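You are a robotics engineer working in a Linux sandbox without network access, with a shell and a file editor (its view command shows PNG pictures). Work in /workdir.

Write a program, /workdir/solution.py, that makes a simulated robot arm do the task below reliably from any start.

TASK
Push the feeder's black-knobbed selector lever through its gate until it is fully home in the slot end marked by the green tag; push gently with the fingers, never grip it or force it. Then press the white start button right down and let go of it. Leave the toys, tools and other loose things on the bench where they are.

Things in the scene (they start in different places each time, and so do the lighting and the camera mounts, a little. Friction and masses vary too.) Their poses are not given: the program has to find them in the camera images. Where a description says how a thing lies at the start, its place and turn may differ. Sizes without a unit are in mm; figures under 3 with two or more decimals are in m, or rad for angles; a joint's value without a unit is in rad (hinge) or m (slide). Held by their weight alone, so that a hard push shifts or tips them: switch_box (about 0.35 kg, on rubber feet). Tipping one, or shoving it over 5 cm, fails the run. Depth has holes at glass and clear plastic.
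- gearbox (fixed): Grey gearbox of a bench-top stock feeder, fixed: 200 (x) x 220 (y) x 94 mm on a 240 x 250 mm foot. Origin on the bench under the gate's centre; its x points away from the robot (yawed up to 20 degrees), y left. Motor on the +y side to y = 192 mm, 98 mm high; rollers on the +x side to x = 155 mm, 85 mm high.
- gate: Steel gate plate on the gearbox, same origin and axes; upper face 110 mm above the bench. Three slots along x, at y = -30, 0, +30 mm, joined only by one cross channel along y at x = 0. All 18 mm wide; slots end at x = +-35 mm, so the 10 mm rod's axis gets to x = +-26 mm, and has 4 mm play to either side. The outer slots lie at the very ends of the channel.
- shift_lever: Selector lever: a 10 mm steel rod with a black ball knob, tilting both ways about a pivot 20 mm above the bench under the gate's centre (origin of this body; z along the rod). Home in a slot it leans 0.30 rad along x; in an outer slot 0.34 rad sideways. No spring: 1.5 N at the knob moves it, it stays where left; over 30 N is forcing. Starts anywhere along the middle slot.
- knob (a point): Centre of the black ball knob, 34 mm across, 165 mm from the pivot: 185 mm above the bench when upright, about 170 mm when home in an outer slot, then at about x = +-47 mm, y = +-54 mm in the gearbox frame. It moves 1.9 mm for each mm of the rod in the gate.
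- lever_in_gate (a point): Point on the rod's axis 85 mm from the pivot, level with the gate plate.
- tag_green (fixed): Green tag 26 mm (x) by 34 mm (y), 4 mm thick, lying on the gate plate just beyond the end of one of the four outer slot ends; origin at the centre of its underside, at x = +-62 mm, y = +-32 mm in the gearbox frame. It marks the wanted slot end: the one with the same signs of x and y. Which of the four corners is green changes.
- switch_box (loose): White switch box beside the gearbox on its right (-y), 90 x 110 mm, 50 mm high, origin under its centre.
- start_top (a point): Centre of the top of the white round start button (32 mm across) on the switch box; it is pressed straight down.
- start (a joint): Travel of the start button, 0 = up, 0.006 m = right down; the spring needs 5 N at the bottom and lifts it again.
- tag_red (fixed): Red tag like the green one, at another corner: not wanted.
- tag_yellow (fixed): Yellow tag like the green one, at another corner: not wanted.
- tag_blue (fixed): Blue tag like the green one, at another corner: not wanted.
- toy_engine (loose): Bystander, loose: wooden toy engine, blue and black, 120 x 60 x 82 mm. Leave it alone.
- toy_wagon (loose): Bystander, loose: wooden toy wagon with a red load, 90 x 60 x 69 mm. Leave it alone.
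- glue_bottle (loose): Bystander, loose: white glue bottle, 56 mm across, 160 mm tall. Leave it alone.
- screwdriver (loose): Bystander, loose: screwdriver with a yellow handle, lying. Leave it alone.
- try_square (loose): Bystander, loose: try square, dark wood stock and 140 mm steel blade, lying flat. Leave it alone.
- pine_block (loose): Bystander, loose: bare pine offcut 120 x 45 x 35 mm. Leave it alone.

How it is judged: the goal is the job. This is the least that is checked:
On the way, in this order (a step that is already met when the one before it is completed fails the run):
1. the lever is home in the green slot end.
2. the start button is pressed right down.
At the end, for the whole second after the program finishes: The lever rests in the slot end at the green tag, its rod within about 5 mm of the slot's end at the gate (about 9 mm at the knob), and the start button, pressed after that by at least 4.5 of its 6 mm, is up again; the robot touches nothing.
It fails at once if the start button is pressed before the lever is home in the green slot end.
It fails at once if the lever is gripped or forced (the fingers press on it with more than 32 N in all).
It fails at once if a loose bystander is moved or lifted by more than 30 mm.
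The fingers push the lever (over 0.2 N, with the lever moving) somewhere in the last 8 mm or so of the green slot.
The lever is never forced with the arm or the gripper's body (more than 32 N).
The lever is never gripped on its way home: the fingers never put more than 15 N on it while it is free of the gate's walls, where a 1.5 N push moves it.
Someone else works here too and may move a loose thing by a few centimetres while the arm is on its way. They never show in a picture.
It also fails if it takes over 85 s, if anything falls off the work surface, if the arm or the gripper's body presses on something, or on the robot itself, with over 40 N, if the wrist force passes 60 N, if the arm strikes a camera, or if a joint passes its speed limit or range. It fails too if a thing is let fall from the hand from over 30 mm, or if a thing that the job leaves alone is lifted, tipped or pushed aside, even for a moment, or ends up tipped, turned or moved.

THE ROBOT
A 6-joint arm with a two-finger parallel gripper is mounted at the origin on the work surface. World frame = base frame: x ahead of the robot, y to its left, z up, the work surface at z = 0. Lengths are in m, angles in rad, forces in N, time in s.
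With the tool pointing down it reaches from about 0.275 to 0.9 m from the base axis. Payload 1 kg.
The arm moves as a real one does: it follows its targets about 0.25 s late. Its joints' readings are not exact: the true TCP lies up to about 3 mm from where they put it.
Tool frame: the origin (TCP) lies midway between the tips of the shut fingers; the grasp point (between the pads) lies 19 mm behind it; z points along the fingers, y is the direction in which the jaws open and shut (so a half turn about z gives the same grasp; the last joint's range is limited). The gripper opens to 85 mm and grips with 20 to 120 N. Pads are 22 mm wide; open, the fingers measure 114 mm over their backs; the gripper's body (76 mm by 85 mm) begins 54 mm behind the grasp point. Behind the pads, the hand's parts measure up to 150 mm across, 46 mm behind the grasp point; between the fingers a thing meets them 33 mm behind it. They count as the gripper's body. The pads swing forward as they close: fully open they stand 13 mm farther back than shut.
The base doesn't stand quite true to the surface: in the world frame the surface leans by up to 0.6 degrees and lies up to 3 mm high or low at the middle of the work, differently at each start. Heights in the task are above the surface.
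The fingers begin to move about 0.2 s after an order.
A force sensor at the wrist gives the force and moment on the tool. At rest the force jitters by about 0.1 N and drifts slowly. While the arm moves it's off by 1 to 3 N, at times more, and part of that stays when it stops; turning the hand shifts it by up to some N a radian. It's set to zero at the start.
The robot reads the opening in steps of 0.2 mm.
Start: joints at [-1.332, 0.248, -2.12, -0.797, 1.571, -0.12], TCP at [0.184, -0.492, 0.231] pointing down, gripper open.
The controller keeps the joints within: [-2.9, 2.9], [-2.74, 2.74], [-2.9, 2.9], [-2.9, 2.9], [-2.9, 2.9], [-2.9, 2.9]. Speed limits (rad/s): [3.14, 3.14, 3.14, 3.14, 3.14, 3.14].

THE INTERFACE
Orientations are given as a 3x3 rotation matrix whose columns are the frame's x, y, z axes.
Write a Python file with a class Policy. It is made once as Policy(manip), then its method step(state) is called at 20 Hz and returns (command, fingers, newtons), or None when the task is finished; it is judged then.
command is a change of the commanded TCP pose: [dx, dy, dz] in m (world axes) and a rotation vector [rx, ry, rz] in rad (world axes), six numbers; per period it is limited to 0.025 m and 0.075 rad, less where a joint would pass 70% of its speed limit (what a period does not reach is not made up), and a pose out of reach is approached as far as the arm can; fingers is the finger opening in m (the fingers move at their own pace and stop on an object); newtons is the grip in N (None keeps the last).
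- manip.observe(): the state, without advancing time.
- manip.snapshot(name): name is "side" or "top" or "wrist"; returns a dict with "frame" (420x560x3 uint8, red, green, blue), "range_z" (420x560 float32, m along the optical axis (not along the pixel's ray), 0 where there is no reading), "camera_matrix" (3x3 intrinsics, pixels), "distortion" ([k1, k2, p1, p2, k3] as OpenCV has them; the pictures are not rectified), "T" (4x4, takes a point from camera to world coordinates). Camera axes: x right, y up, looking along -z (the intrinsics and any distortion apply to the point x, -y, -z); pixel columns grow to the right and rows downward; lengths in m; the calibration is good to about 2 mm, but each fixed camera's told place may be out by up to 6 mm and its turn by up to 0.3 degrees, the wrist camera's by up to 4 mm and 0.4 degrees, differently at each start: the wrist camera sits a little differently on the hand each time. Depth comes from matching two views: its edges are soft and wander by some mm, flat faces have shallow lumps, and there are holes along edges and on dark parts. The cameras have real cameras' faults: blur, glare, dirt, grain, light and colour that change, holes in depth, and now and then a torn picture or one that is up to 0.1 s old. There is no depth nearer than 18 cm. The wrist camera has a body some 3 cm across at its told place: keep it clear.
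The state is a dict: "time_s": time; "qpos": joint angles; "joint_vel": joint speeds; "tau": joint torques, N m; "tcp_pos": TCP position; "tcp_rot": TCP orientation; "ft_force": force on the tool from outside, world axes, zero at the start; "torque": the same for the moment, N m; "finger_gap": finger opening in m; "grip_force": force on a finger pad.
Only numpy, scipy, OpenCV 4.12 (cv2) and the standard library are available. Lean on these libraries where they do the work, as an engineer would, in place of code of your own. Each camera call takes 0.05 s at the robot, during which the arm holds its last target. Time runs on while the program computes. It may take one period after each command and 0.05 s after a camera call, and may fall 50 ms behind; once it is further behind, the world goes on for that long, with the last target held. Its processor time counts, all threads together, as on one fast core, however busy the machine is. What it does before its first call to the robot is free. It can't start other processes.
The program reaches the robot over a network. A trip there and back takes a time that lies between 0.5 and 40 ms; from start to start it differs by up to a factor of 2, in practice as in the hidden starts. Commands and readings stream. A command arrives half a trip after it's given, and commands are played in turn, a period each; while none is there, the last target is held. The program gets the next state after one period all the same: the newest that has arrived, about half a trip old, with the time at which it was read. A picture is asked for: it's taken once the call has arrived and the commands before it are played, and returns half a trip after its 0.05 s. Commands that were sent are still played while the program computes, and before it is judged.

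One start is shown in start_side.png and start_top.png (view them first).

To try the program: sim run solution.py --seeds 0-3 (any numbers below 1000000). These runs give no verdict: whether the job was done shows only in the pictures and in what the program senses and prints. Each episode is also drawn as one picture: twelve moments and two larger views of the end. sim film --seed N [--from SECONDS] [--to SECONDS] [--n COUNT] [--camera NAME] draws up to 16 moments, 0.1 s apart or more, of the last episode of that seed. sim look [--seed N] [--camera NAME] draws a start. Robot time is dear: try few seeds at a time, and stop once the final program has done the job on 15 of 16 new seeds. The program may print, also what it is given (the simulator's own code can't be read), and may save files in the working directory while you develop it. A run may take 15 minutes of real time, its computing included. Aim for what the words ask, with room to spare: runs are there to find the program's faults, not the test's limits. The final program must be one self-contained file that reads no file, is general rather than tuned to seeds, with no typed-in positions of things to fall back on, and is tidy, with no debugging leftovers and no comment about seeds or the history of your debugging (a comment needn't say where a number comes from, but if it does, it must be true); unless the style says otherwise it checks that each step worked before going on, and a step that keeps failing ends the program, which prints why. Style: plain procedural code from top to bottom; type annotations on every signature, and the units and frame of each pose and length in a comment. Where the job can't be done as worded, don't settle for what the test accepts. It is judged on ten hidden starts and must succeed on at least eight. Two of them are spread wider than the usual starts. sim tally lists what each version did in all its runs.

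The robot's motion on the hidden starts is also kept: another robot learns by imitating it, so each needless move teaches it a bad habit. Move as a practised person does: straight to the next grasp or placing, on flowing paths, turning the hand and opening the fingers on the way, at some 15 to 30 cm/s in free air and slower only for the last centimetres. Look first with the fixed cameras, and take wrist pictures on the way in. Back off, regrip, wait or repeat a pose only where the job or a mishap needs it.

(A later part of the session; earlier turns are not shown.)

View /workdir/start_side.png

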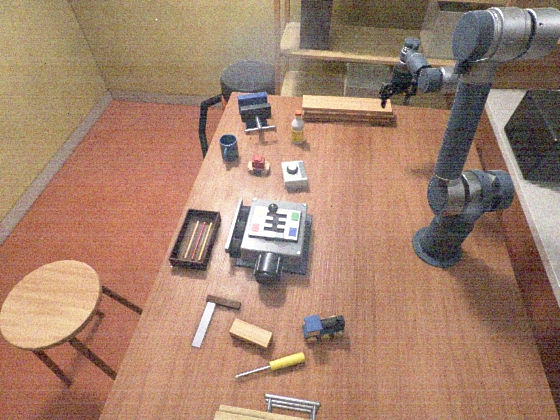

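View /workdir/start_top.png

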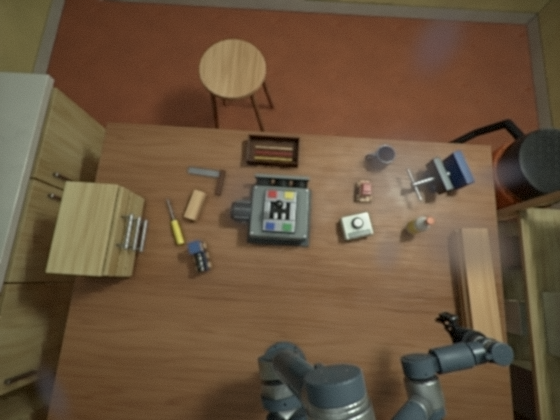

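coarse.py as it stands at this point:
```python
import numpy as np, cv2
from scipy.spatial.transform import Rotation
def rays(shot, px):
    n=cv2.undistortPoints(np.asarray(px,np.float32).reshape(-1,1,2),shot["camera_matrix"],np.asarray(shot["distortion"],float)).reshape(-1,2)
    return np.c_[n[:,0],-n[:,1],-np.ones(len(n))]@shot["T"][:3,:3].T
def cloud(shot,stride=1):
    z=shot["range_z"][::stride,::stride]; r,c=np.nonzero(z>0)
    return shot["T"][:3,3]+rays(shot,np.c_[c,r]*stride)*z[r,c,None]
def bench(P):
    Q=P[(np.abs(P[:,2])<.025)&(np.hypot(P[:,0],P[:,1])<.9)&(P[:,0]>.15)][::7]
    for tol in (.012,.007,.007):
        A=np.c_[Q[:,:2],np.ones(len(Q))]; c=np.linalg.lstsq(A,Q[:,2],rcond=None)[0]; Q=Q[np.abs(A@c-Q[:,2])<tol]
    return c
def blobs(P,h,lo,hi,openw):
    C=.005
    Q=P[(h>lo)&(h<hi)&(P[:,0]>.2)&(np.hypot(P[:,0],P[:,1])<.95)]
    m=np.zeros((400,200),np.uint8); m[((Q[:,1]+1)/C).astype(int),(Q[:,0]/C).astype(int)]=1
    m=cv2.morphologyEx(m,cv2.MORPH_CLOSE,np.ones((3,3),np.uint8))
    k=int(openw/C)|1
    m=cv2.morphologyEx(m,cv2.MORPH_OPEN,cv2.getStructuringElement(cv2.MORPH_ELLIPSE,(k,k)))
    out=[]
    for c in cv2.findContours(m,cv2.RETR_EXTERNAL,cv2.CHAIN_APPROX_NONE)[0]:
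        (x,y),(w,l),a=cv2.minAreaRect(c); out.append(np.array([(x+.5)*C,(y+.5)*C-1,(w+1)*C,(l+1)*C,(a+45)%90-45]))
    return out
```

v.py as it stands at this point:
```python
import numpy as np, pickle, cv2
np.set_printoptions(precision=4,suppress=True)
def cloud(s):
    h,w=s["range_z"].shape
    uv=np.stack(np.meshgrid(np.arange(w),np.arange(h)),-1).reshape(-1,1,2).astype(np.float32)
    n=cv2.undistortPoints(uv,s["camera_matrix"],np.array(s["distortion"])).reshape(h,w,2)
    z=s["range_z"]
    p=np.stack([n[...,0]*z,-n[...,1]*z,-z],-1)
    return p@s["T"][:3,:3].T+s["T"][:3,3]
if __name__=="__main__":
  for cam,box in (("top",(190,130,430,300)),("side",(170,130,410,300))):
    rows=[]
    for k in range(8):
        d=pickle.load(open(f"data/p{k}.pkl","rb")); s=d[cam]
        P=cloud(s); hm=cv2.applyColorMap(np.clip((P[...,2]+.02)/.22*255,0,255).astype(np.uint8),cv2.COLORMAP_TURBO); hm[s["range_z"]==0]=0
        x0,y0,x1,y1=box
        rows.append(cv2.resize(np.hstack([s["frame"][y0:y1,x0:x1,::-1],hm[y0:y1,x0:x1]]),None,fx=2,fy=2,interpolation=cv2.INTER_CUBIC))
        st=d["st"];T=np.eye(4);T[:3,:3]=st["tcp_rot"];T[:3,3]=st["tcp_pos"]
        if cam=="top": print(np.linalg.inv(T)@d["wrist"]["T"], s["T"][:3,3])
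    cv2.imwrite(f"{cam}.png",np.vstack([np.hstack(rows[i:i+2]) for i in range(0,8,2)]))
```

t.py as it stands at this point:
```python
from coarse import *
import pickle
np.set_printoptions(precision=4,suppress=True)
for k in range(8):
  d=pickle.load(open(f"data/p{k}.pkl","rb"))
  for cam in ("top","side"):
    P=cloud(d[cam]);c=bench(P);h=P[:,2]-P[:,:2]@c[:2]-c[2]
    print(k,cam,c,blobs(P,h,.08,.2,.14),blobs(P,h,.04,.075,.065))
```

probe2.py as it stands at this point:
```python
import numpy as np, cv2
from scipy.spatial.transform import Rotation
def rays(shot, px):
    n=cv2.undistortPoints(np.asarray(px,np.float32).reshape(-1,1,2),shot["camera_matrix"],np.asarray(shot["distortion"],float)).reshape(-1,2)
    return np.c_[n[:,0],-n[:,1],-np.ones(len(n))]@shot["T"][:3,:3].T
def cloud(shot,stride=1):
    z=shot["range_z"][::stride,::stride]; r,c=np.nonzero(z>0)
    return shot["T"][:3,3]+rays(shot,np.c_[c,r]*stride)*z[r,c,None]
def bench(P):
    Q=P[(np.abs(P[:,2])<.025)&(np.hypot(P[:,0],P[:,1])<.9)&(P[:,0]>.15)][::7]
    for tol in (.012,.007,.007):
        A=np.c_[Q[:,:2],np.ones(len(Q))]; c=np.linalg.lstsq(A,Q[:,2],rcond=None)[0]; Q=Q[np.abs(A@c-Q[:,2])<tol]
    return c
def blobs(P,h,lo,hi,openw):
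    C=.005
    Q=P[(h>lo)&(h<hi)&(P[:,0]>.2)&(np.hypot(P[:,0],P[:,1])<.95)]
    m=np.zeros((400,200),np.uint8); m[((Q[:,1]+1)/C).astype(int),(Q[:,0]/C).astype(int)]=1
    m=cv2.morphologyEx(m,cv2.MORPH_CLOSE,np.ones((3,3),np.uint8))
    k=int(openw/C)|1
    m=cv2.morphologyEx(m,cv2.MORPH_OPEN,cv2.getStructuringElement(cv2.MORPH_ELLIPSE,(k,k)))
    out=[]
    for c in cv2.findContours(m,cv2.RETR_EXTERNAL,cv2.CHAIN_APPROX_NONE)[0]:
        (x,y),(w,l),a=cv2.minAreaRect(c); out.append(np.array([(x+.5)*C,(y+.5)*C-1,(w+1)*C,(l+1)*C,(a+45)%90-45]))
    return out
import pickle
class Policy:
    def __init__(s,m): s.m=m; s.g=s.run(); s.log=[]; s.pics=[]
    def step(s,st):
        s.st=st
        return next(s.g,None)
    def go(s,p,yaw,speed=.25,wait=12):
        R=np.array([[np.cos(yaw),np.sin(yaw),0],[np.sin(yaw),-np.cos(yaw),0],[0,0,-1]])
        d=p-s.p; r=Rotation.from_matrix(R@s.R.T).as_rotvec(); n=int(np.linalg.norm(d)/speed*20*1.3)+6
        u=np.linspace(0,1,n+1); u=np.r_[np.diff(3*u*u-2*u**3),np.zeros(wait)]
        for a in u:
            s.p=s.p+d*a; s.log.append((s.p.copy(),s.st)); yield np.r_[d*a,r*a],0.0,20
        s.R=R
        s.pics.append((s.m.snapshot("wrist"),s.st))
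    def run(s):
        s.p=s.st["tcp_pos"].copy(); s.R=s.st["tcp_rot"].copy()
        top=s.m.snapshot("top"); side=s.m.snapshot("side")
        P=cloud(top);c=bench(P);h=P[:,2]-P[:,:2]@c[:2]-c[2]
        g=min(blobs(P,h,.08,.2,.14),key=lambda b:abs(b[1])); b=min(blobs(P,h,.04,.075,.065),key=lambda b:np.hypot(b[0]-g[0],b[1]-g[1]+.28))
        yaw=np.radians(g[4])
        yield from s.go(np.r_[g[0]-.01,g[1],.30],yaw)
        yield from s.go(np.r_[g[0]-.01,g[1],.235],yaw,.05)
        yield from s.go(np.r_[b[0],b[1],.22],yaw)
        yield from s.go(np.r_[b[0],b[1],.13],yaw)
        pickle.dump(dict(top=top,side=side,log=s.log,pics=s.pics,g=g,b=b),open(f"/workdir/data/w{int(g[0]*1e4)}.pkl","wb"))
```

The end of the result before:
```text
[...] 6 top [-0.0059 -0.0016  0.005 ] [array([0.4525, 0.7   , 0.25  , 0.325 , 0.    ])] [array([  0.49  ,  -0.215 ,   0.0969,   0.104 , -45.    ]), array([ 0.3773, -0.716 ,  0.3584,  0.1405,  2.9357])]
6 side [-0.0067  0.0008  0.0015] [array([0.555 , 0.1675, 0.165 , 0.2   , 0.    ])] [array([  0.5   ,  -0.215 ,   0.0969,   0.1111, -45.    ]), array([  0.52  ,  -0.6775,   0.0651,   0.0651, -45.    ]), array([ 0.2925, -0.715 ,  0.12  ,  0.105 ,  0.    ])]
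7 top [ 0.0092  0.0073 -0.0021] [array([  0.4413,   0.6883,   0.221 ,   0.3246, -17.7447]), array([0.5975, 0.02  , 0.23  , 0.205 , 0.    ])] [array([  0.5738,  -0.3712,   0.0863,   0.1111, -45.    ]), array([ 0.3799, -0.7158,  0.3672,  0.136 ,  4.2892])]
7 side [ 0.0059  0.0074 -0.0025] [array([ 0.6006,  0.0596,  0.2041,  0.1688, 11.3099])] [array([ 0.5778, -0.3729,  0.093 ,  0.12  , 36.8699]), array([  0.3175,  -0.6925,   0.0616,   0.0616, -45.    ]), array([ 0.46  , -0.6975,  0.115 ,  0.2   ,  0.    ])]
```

```bash
cd /workdir; cat >> coarse.py <<'E'
C=.006
def hmap(P,c):
    h=P[:,2]-P[:,:2]@c[:2]-c[2]
    bins=[np.arange(.15,1.0,C),np.arange(-.7,.7,C)]
    n=np.histogram2d(P[:,0],P[:,1],bins)[0]; s=np.histogram2d(P[:,0],P[:,1],bins,weights=h)[0]
    return cv2.medianBlur(np.float32(s/np.maximum(n,1)),3)
def match(H,boxes,half,yaws,cap):
    k=int(half/C); x,y=np.mgrid[-k:k+1,-k:k+1]*C; best=None; H=np.clip(H,0,cap)
    for a in yaws:
        u=np.cos(a)*x+np.sin(a)*y; v=-np.sin(a)*x+np.cos(a)*y
        t=np.zeros(x.shape,np.float32)
        for x0,x1,y0,y1,z in boxes: t[(u>x0)&(u<x1)&(v>y0)&(v<y1)]=z
        e,_,(j,i),_=cv2.minMaxLoc(cv2.matchTemplate(H,t,cv2.TM_SQDIFF)); e/=(t**2).sum()
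        if best is None or e<best[3]: best=np.array([.15+(i+k+.5)*C,-.7+(j+k+.5)*C,np.degrees(a),e])
    return best
GB=[(-.1,.1,-.11,.11,.094),(-.04,.04,.11,.19,.085),(.1,.155,-.1,.1,.07),(-.08,.08,-.06,.06,.11)]
SB=[(-.045,.045,-.055,.055,.05)]
E
cat > t.py <<'E'
from coarse import *
import pickle,time
np.set_printoptions(precision=4,suppress=True)
for k in range(8):
  d=pickle.load(open(f"data/p{k}.pkl","rb"));t=time.process_time()
  P=cloud(d["top"]);c=bench(P);H=hmap(P,c)
  print(k,match(H,GB,.16,np.radians(np.arange(-42,43,3)),.12),match(H,SB,.08,np.radians(np.arange(-90,90,15)),.1),time.process_time()-t)
E
python3 t.py
python3 - <<'E'
s=open('probe2.py').read(); s=open('coarse.py').read()+s[s.index('import pickle'):]
a=s.index('        g=min(');b=s.index('        yield from s.go')
s=s[:a]+'''        H=hmap(P,c);g=match(H,GB,.16,np.radians(np.arange(-42,43,3)),.12);b=match(H,SB,.08,np.radians(np.arange(-90,90,15)),.1);yaw=np.radians(g[2])
'''+s[b:]
open('probe2.py','w').write(s)
E
```

```text
0 [ 0.495   0.077  -3.      0.0369] [ 0.447  -0.217   0.      0.0861] 0.32770941500000006
1 [ 0.597   0.101  -3.      0.0454] [  0.441   -0.229  -30.       0.0982] 0.237973333
2 [ 0.507  0.041 -6.     0.038] [ 0.519  -0.295   0.      0.0881] 0.2088174100000002
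3 [  0.579   -0.067  -39.       0.0554] [  0.411  -0.301 -15.      0.114] 0.22183904300000012
4 [  0.561    0.095  -24.       0.0463] [ 0.399  -0.217   0.      0.0631] 0.20984397200000005
5 [ 0.537  -0.007  -9.      0.0602] [ 0.453  -0.313  15.      0.0967] 0.207549969
6 [ 0.543   0.125  -9.      0.0407] [ 0.495  -0.223  30.      0.0837] 0.20722180000000012
7 [0.597  0.017  3.     0.0471] [ 0.579  -0.379  30.      0.1026] 0.20725592000000015
```

```bash
cd /workdir; sim run probe2.py --seeds 0-3; ls pics; cat > t.py <<'E'
from v import *
import glob
rows=[];dr=[]
for f in sorted(glob.glob("data/w*")):
    d=pickle.load(open(f,"rb")); print(f,d["g"])
    rows.append(np.hstack([p[0]["frame"][...,::-1] for p in d["pics"]]))
    r=[]
    for s,_ in d["pics"]:
        P=cloud(s); hm=cv2.applyColorMap(np.clip((P[...,2]+.02)/.22*255,0,255).astype(np.uint8),cv2.COLORMAP_TURBO); hm[s["range_z"]==0]=0; r.append(hm)
    dr.append(np.hstack(r))
cv2.imwrite("a.png",np.vstack(rows));cv2.imwrite("b.png",np.vstack(dr))
for p,st in d["log"][::2]: print("%.2f"%st["time_s"],p,(st["tcp_pos"]-p)*1e3,st["ft_force"].round(1),round(st["finger_gap"],4),round(st["grip_force"],1),st["tcp_rot"][:,2])
E
python3 t.py
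```

View /workdir/a.png

View /workdir/b.png

```text
seed 0: ran (12.36 s)
  peaks (forces smoothed over 0.04 s; joint_speed as a share of its limit): {'wrist_N': 0.89, 'joint_speed': 0.2}
seed 1: ran (12.95 s)
  peaks (forces smoothed over 0.04 s; joint_speed as a share of its limit): {'wrist_N': 0.94, 'joint_speed': 0.2}
seed 2: ran (11.82 s)
  peaks (forces smoothed over 0.04 s; joint_speed as a share of its limit): {'wrist_N': 0.69, 'joint_speed': 0.18}
seed 3: ran (12.17 s)
  peaks (forces smoothed over 0.04 s; joint_speed as a share of its limit): {'wrist_N': 0.97, 'joint_speed': 0.21}
seed 0 drawn, picture: /workdir/pics/film_12_0.png
seed 1 drawn, picture: /workdir/pics/film_12_1.png
seed 2 drawn, picture: /workdir/pics/film_12_2.png
seed 3 drawn, picture: /workdir/pics/film_12_3.png
4 run
film_12_0.png
film_12_1.png
film_12_2.png
film_12_3.png
data/w4950.pkl [ 0.495   0.077  -3.      0.0369]
data/w5070.pkl [ 0.507  0.041 -6.     0.038]
data/w5790.pkl [  0.579   -0.067  -39.       0.0554]
data/w5970.pkl [ 0.597   0.101  -3.      0.0454]
0.00 [ 0.1834 -0.4869  0.2274] [-0.1877 -0.2734 -0.0338] [0. 0. 0.] 0.0854 0.0 [-0.0031  0.0124 -0.9999]
0.23 [ 0.1849 -0.4848  0.2276] [-1.6603 -2.4272 -0.2995] [-0.  -0.1 -0.1] 0.0854 0.0 [-0.003   0.0124 -0.9999]
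0.33 [ 0.1878 -0.4806  0.2282] [-4.5388 -6.5893 -0.7434] [-0.   0.1 -0. ] 0.0854 0.0 [-0.003   0.0123 -0.9999]
0.42 [ 0.192  -0.4745  0.2289] [ -8.5818 -12.8033  -0.5901] [-0.5  0.1  0.1] 0.0754 0.0 [-0.0028  0.0105 -0.9999]
0.53 [ 0.1974 -0.4665  0.2299] [-11.7217 -20.4027   0.793 ] [-0.3  0.1  0.6] 0.0615 0.0 [-0.0013  0.0044 -1.    ]
0.62 [ 0.2041 -0.4569  0.2311] [-15.0106 -26.2801   0.677 ] [-0.   0.3 -0.1] 0.0464 0.0 [-0.0008  0.0024 -1.    ]
0.72 [ 0.2118 -0.4456  0.2325] [-18.2437 -31.4724   0.121 ] [-0.3 -0.1 -1.1] 0.031 0.0 [-0.0006  0.0017 -1.    ]
0.82 [ 0.2205 -0.4329  0.2341] [-21.3149 -36.6153  -0.1474] [-0.1  0.1 -0.2] 0.0149 0.0 [-0.0003  0.0005 -1.    ]
0.93 [ 0.2302 -0.4188  0.2358] [-24.2753 -41.2733  -0.6076] [-0.5  0.2 -0.6] 0.0006 0.0 [-0.0001 -0.0001 -1.    ]
1.02 [ 0.2408 -0.4034  0.2377] [-27.107  -45.6532  -0.9902] [-0.3 -0.1  0.1] 0.0 0.0 [ 0.0001 -0.0007 -1.    ]
1.12 [ 0.2521 -0.3869  0.2397] [-29.5759 -49.7396  -1.3006] [-0.1  0.2 -0.3] 0.0 0.0 [ 0.0008 -0.0014 -1.    ]
1.23 [ 0.2642 -0.3693  0.2419] [-31.7941 -53.6899  -1.437 ] [-0.4  0.4  0.2] 0.0 0.0 [ 0.0018 -0.003  -1.    ]
1.32 [ 0.2769 -0.3508  0.2442] [-33.7243 -57.5696  -1.2697] [0.7 0.4 0.5] 0.0 0.0 [ 0.0032 -0.0058 -1.    ]
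1.43 [ 0.2902 -0.3314  0.2466] [-35.434  -61.0216  -1.0986] [ 1.9  1.  -0.4] 0.0 0.0 [ 0.0047 -0.0079 -1.    ]
1.52 [ 0.304  -0.3114  0.2491] [-37.1524 -63.5226  -1.508 ] [0.6 0.6 0.3] 0.0 0.0 [ 0.0052 -0.0077 -1.    ]
1.62 [ 0.3181 -0.2907  0.2516] [-38.5938 -65.878   -1.6527] [-0.   1.3 -0.6] 0.0 0.0 [ 0.006  -0.0081 -0.9999]
1.73 [ 0.3327 -0.2695  0.2542] [-39.8448 -67.8219  -1.885 ] [-0.3  0.6 -0. ] 0.0 0.0 [ 0.0068 -0.0082 -0.9999]
1.82 [ 0.3475 -0.248   0.2569] [-40.9139 -69.4546  -2.0517] [1.1 1.5 1.3] 0.0 0.0 [ 0.0075 -0.0084 -0.9999]
1.93 [ 0.3625 -0.2261  0.2596] [-41.6997 -70.7925  -2.177 ] [1.6 1.  0.5] 0.0 0.0 [ 0.0084 -0.0084 -0.9999]
2.02 [ 0.3776 -0.2041  0.2623] [-42.3289 -71.7128  -2.3208] [ 0.6  1.  -0.3] 0.0 0.0 [ 0.0093 -0.0083 -0.9999]
2.12 [ 0.3927 -0.1821  0.265 ] [-42.9448 -72.1426  -2.6973] [0.4 2.3 0.5] 0.0 0.0 [ 0.0099 -0.0078 -0.9999]
2.23 [ 0.4078 -0.1601  0.2678] [-44.5589 -71.1306  -4.6369] [ 2.5  2.4 -0.7] 0.0 0.0 [ 0.0072 -0.0044 -1.    ]
2.33 [ 0.4228 -0.1382  0.2705] [-44.5168 -71.2319  -4.5646] [1.4 1.5 0.6] 0.0 0.0 [ 0.0082 -0.0046 -1.    ]
2.42 [ 0.4376 -0.1167  0.2731] [-44.433  -70.8834  -3.7265] [ 0.7  1.  -0.1] 0.0 0.0 [ 0.0103 -0.0053 -0.9999]
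2.52 [ 0.4521 -0.0955  0.2757] [-43.722  -70.4013  -2.4007] [0.6 2.5 1.3] 0.0 0.0 [ 0.0137 -0.0065 -0.9999]
2.62 [ 0.4663 -0.0748  0.2783] [-43.2467 -69.2544  -2.3864] [1.2 2.3 1.1] 0.0 0.0 [ 0.014  -0.0056 -0.9999]
2.73 [ 0.4801 -0.0548  0.2808] [-42.3548 -67.805   -2.1588] [1.3 0.7 0.8] 0.0 0.0 [ 0.0148 -0.0049 -0.9999]
2.83 [ 0.4934 -0.0354  0.2832] [-41.3186 -66.056   -2.0179] [1.  1.8 0.7] 0.0 0.0 [ 0.0151 -0.0042 -0.9999]
2.92 [ 0.5061 -0.0169  0.2854] [-39.9644 -63.9391  -1.7612] [0.6 2.  0.5] 0.0 0.0 [ 0.0155 -0.0035 -0.9999]
3.02 [0.5181 0.0007 0.2876] [-38.4523 -61.4154  -1.5522] [1.4 1.7 0.1] 0.0 0.0 [ 0.0157 -0.0027 -0.9999]
3.12 [0.5295 0.0172 0.2897] [-36.666  -58.5595  -1.2378] [1.3 1.9 0.7] 0.0 0.0 [ 0.016  -0.002  -0.9999]
3.23 [0.5401 0.0326 0.2916] [-34.6413 -55.3208  -0.917 ] [ 2.1  2.9 -0.7] 0.0 0.0 [ 0.0162 -0.0013 -0.9999]
3.33 [0.5497 0.0467 0.2933] [-32.4303 -51.8335  -0.6218] [ 0.9  3.  -0.5] 0.0 0.0 [ 0.0161 -0.001  -0.9999]
3.42 [0.5585 0.0595 0.2949] [-29.9296 -47.9219  -0.2041] [2.3 3.2 0.3] 0.0 0.0 [ 0.0162 -0.0007 -0.9999]
3.52 [0.5662 0.0707 0.2963] [-27.2172 -43.7311   0.1886] [-0.2  3.1 -0.4] 0.0 0.0 [ 0.0162 -0.0003 -0.9999]
3.62 [0.5728 0.0803 0.2974] [-24.3066 -39.1596   0.6112] [ 1.5  2.7 -1.1] 0.0 0.0 [ 0.0161 -0.0001 -0.9999]
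3.73 [0.5783 0.0883 0.2984] [-21.121  -34.3619   1.0416] [ 1.7  3.6 -0.7] 0.0 0.0 [ 0.0157 -0.0002 -0.9999]
3.83 [0.5825 0.0944 0.2992] [-17.1552 -29.5184   1.4507] [ 1.5  2.9 -0.4] 0.0 0.0 [ 0.0145 -0.0009 -0.9999]
3.92 [0.5853 0.0986 0.2997] [-13.0485 -24.2188   1.7566] [ 0.6  3.2 -0.8] 0.0 0.0 [ 0.0135 -0.0013 -0.9999]
4.03 [0.5868 0.1007 0.3   ] [ -8.8911 -18.545    2.1678] [ 0.3  3.4 -0.3] 0.0 0.0 [ 0.0128 -0.0016 -0.9999]
4.12 [0.587 0.101 0.3  ] [ -4.8127 -12.7775   2.7612] [1.1 2.9 0.2] 0.0 0.0 [ 0.0125 -0.0018 -0.9999]
4.22 [0.587 0.101 0.3  ] [-1.8845 -8.6406  3.3069] [ 1.4  3.  -0.3] 0.0 0.0 [ 0.0126 -0.0019 -0.9999]
4.33 [0.587 0.101 0.3  ] [-0.315  -6.3925  3.5531] [1.  3.3 0.1] 0.0 0.0 [ 0.0124 -0.0021 -0.9999]
4.42 [0.587 0.101 0.3  ] [ 0.401  -5.3368  3.7135] [0.9 2.9 0.1] 0.0 0.0 [ 0.0124 -0.0021 -0.9999]
4.53 [0.587 0.101 0.3  ] [ 0.7806 -4.8773  3.8905] [ 1.2  3.1 -0.1] 0.0 0.0 [ 0.0126 -0.0022 -0.9999]
4.62 [0.587 0.101 0.3  ] [ 0.965  -4.6543  3.9556] [ 1.1  2.9 -0. ] 0.0 0.0 [ 0.0126 -0.0021 -0.9999]
4.72 [0.587  0.101  0.2999] [ 1.0342 -4.5484  4.0717] [ 1.  3. -0.] 0.0 0.0 [ 0.0126 -0.0022 -0.9999]
4.89 [0.587  0.101  0.2989] [ 1.0815 -4.467   5.0687] [1.  3.1 0.1] 0.0 0.0 [ 0.0126 -0.0022 -0.9999]
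4.99 [0.587  0.101  0.2971] [ 1.0758 -4.4167  6.7799] [0.9 2.9 0.1] 0.0 0.0 [ 0.0124 -0.0022 -0.9999]
5.09 [0.587  0.101  0.2945] [ 1.1086 -4.3992  9.1126] [0.9 3.1 0.3] 0.0 0.0 [ 0.012  -0.0022 -0.9999]
5.19 [0.587  0.101  0.2912] [ 1.1153 -4.3785 11.5102] [0.9 3.1 0.5] 0.0 0.0 [ 0.0106 -0.0023 -0.9999]
5.29 [0.587  0.101  0.2874] [ 1.8006 -4.3664 14.2546] [0.9 3.  0.5] 0.0 0.0 [ 0.0132 -0.0021 -0.9999]
5.39 [0.587  0.101  0.2831] [ 1.395  -4.3663 15.2576] [ 0.8  3.  -0.2] 0.0 0.0 [ 0.0123 -0.0022 -0.9999]
5.49 [0.587  0.101  0.2786] [ 1.2449 -4.3517 16.3555] [1.2 3.2 0.1] 0.0 0.0 [ 0.0121 -0.0021 -0.9999]
5.59 [0.587  0.101  0.2737] [ 1.2224 -4.3727 17.3845] [1.1 3.5 0.1] 0.0 0.0 [ 0.0122 -0.0021 -0.9999]
5.69 [0.587  0.101  0.2687] [ 1.1952 -4.3597 18.1607] [ 0.9  3.1 -0. ] 0.0 0.0 [ 0.0124 -0.0022 -0.9999]
5.79 [0.587  0.101  0.2638] [ 1.1926 -4.3641 18.6177] [ 1.1  3.2 -0. ] 0.0 0.0 [ 0.0124 -0.0022 -0.9999]
5.89 [0.587  0.101  0.2588] [ 1.2051 -4.4088 18.7925] [ 0.9  3.3 -0.2] 0.0 0.0 [ 0.0125 -0.0022 -0.9999]
5.99 [0.587  0.101  0.2541] [ 1.1824 -4.3904 18.6145] [0.3 2.7 0.2] 0.0 0.0 [ 0.0124 -0.0022 -0.9999]
6.09 [0.587  0.101  0.2497] [ 1.1954 -4.4013 18.1409] [1.3 3.4 0.2] 0.0 0.0 [ 0.0124 -0.0022 -0.9999]
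6.19 [0.587  0.101  0.2456] [ 1.1811 -4.3775 17.3426] [0.9 3.6 0.1] 0.0 0.0 [ 0.0124 -0.0022 -0.9999]
6.29 [0.587  0.101  0.2421] [ 1.1693 -4.3777 16.257 ] [ 1.1  3.2 -0. ] 0.0 0.0 [ 0.0124 -0.0022 -0.9999]
6.39 [0.587  0.101  0.2391] [ 1.1616 -4.3603 14.8096] [0.7 3.4 0.2] 0.0 0.0 [ 0.0124 -0.0021 -0.9999]
6.49 [0.587  0.101  0.2369] [ 1.1746 -4.3952 13.1022] [ 1.5  2.8 -0.2] 0.0 0.0 [ 0.0125 -0.0022 -0.9999]
6.59 [0.587  0.101  0.2355] [ 1.1548 -4.392  11.0365] [ 1.2  3.2 -0. ] 0.0 0.0 [ 0.0124 -0.0022 -0.9999]
6.69 [0.587 0.101 0.235] [ 1.1308 -4.3817  8.6722] [0.8 2.9 0.5] 0.0 0.0 [ 0.0124 -0.0022 -0.9999]
6.79 [0.587 0.101 0.235] [ 1.1218 -4.4065  6.5006] [ 1.1  3.2 -0.2] 0.0 0.0 [ 0.0124 -0.0021 -0.9999]
6.89 [0.587 0.101 0.235] [ 1.1043 -4.3687  5.1572] [ 1.2  3.1 -0.1] 0.0 0.0 [ 0.0124 -0.0022 -0.9999]
6.99 [0.587 0.101 0.235] [ 1.1785 -4.3936  4.583 ] [1.4 3.3 0.1] 0.0 0.0 [ 0.0127 -0.0022 -0.9999]
7.09 [0.587 0.101 0.235] [ 1.1708 -4.3958  4.2705] [1.4 3.1 0.1] 0.0 0.0 [ 0.0128 -0.0022 -0.9999]
7.19 [0.587 0.101 0.235] [ 1.1683 -4.3638  4.1672] [1.1 3.1 0.2] 0.0 0.0 [ 0.0129 -0.0021 -0.9999]
7.29 [0.587 0.101 0.235] [ 1.1656 -4.3469  4.1175] [1.2 3.  0.2] 0.0 0.0 [ 0.0129 -0.0021 -0.9999]
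7.46 [0.5861 0.0989 0.2349] [ 2.0395 -2.2936  4.0682] [1.2 3.  0.3] 0.0 0.0 [ 0.0126 -0.0021 -0.9999]
7.56 [0.5834 0.093  0.2346] [4.6531 3.6577 4.3603] [1.1 3.  0.2] 0.0 0.0 [ 0.0127 -0.0021 -0.9999]
7.66 [0.5793 0.0835 0.2342] [ 8.2952 13.0505  4.1859] [1.1 2.7 0.5] 0.0 0.0 [ 0.012  -0.0022 -0.9999]
7.76 [0.5737 0.071  0.2336] [11.8817 23.5864  2.7626] [1.5 3.  0.8] 0.0 0.0 [ 0.0086 -0.0021 -1.    ]
7.86 [0.567  0.0558 0.2329] [15.8904 32.1319  3.2756] [ 0.9  3.7 -0.2] 0.0 0.0 [ 0.0086 -0.0023 -1.    ]
7.96 [0.5592 0.0382 0.2321] [20.1052 39.5174  4.9112] [1.9 4.  0.7] 0.0 0.0 [ 0.0111 -0.0024 -0.9999]
8.06 [0.5506 0.0188 0.2313] [23.4157 45.9855  5.8026] [0.6 4.8 0. ] 0.0 0.0 [ 0.0119 -0.0027 -0.9999]
8.16 [ 0.5414 -0.0021  0.2303] [26.2656 51.5045  6.4541] [ 2.1  3.1 -0.2] 0.0 0.0 [ 0.0124 -0.003  -0.9999]
8.26 [ 0.5317 -0.0241  0.2293] [28.5583 56.0113  6.9217] [0.8 3.  0. ] 0.0 0.0 [ 0.0127 -0.0035 -0.9999]
8.36 [ 0.5216 -0.0468  0.2283] [30.3364 59.4791  7.2152] [ 0.5  3.3 -0. ] 0.0 0.0 [ 0.0128 -0.004  -0.9999]
8.46 [ 0.5115 -0.0698  0.2272] [31.539  61.9079  7.459 ] [ 1.3  3.4 -0.2] 0.0 0.0 [ 0.013  -0.0041 -0.9999]
8.56 [ 0.5013 -0.0926  0.2262] [32.2044 63.1194  7.6528] [ 0.9  3.9 -0.3] 0.0 0.0 [ 0.0132 -0.0042 -0.9999]
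8.66 [ 0.4914 -0.115   0.2252] [32.2724 63.1623  7.7509] [ 0.4  3.6 -0.5] 0.0 0.0 [ 0.0133 -0.0043 -0.9999]
8.76 [ 0.4819 -0.1365  0.2242] [31.7898 62.0469  7.747 ] [ 1.9  3.  -0.3] 0.0 0.0 [ 0.0133 -0.0044 -0.9999]
8.86 [ 0.473  -0.1568  0.2233] [30.7574 59.6378  7.7341] [1.  2.2 0.6] 0.0 0.0 [ 0.0134 -0.0046 -0.9999]
8.96 [ 0.4648 -0.1753  0.2224] [29.1256 56.1313  7.6151] [ 0.5  3.2 -0. ] 0.0 0.0 [ 0.0134 -0.0047 -0.9999]
9.06 [ 0.4575 -0.1917  0.2217] [26.9273 51.3705  7.4302] [ 2.1  2.6 -0.5] 0.0 0.0 [ 0.0133 -0.0049 -0.9999]
9.16 [ 0.4513 -0.2056  0.2211] [24.1526 45.4627  7.1743] [1.  3.1 0.5] 0.0 0.0 [ 0.0132 -0.005  -0.9999]
9.26 [ 0.4465 -0.2167  0.2206] [20.8046 38.2748  6.8228] [1.3 3.3 0.3] 0.0 0.0 [ 0.0131 -0.005  -0.9999]
9.36 [ 0.443  -0.2244  0.2202] [16.8791 29.8793  6.4782] [0.8 2.2 0.1] 0.0 0.0 [ 0.013  -0.005  -0.9999]
9.46 [ 0.4412 -0.2285  0.22  ] [12.5291 20.2866  6.5272] [ 0.7  3.5 -0.4] 0.0 0.0 [ 0.0139 -0.0055 -0.9999]
9.56 [ 0.441 -0.229  0.22 ] [ 8.0788 10.1532  6.8091] [1.3 3.3 0.4] 0.0 0.0 [ 0.0155 -0.0057 -0.9999]
9.66 [ 0.441 -0.229  0.22 ] [4.6439 2.9339 6.2149] [1.1 2.4 0.2] 0.0 0.0 [ 0.0153 -0.0051 -0.9999]
9.76 [ 0.441 -0.229  0.22 ] [ 2.5439 -0.9116  5.0534] [1.  2.9 0.4] 0.0 0.0 [ 0.0137 -0.0035 -0.9999]
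9.86 [ 0.441 -0.229  0.22 ] [ 1.6007 -2.5985  4.3663] [1.  2.9 0. ] 0.0 0.0 [ 0.0129 -0.0026 -0.9999]
9.96 [ 0.441 -0.229  0.22 ] [ 1.1896 -3.3587  3.972 ] [ 0.8  3.  -0.1] 0.0 0.0 [ 0.0124 -0.0021 -0.9999]
10.06 [ 0.441 -0.229  0.22 ] [ 0.9547 -3.6563  3.7375] [1.1 3.1 0. ] 0.0 0.0 [ 0.012  -0.0018 -0.9999]
10.16 [ 0.441  -0.229   0.2189] [ 0.876  -3.8613  4.7958] [1.1 2.9 0.2] 0.0 0.0 [ 0.0119 -0.0017 -0.9999]
10.32 [ 0.441  -0.229   0.2106] [ 0.7876 -4.0255 12.9426] [1.2 3.  0.1] 0.0 0.0 [ 0.0118 -0.0017 -0.9999]
10.43 [ 0.441  -0.229   0.1967] [ 1.2802 -4.4231 26.8434] [1.  3.2 0.5] 0.0 0.0 [ 0.0133 -0.0027 -0.9999]
10.53 [ 0.441  -0.229   0.1795] [ 2.7603 -5.4339 41.7473] [1.3 2.6 1.2] 0.0 0.0 [ 0.0173 -0.0055 -0.9998]
10.62 [ 0.441  -0.229   0.1617] [ 2.2322 -5.081  49.9485] [ 1.9  2.8 -0.6] 0.0 0.0 [ 0.0151 -0.0039 -0.9999]
10.72 [ 0.441  -0.229   0.1458] [ 2.3588 -5.2042 52.8002] [1.  3.  0.2] 0.0 0.0 [ 0.0147 -0.0037 -0.9999]
10.82 [ 0.441  -0.229   0.1344] [ 2.4198 -5.2924 48.462 ] [0.5 4.2 0.6] 0.0 0.0 [ 0.0138 -0.0031 -0.9999]
10.93 [ 0.441 -0.229  0.13 ] [ 2.2845 -5.2253 36.492 ] [1.5 3.  0.1] 0.0 0.0 [ 0.0126 -0.0022 -0.9999]
11.03 [ 0.441 -0.229  0.13 ] [ 2.0374 -5.1343 22.1008] [ 0.4  2.8 -0.1] 0.0 0.0 [ 0.0115 -0.0014 -0.9999]
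11.12 [ 0.441 -0.229  0.13 ] [ 1.6549 -4.8873 12.051 ] [ 1.2  3.1 -0.8] 0.0 0.0 [ 0.0105 -0.0007 -0.9999]
11.22 [ 0.441 -0.229  0.13 ] [ 1.6263 -4.8208  7.4762] [ 0.9  3.1 -0.1] 0.0 0.0 [ 0.0116 -0.0014 -0.9999]
11.32 [ 0.441 -0.229  0.13 ] [ 1.6788 -4.848   5.8896] [1.1 3.2 0. ] 0.0 0.0 [ 0.0131 -0.0025 -0.9999]
11.43 [ 0.441 -0.229  0.13 ] [ 1.5584 -4.7852  5.1114] [1.3 3.1 0. ] 0.0 0.0 [ 0.0135 -0.0028 -0.9999]
11.53 [ 0.441 -0.229  0.13 ] [ 1.4484 -4.6507  4.6855] [1.3 2.9 0.1] 0.0 0.0 [ 0.0135 -0.0027 -0.9999]
```

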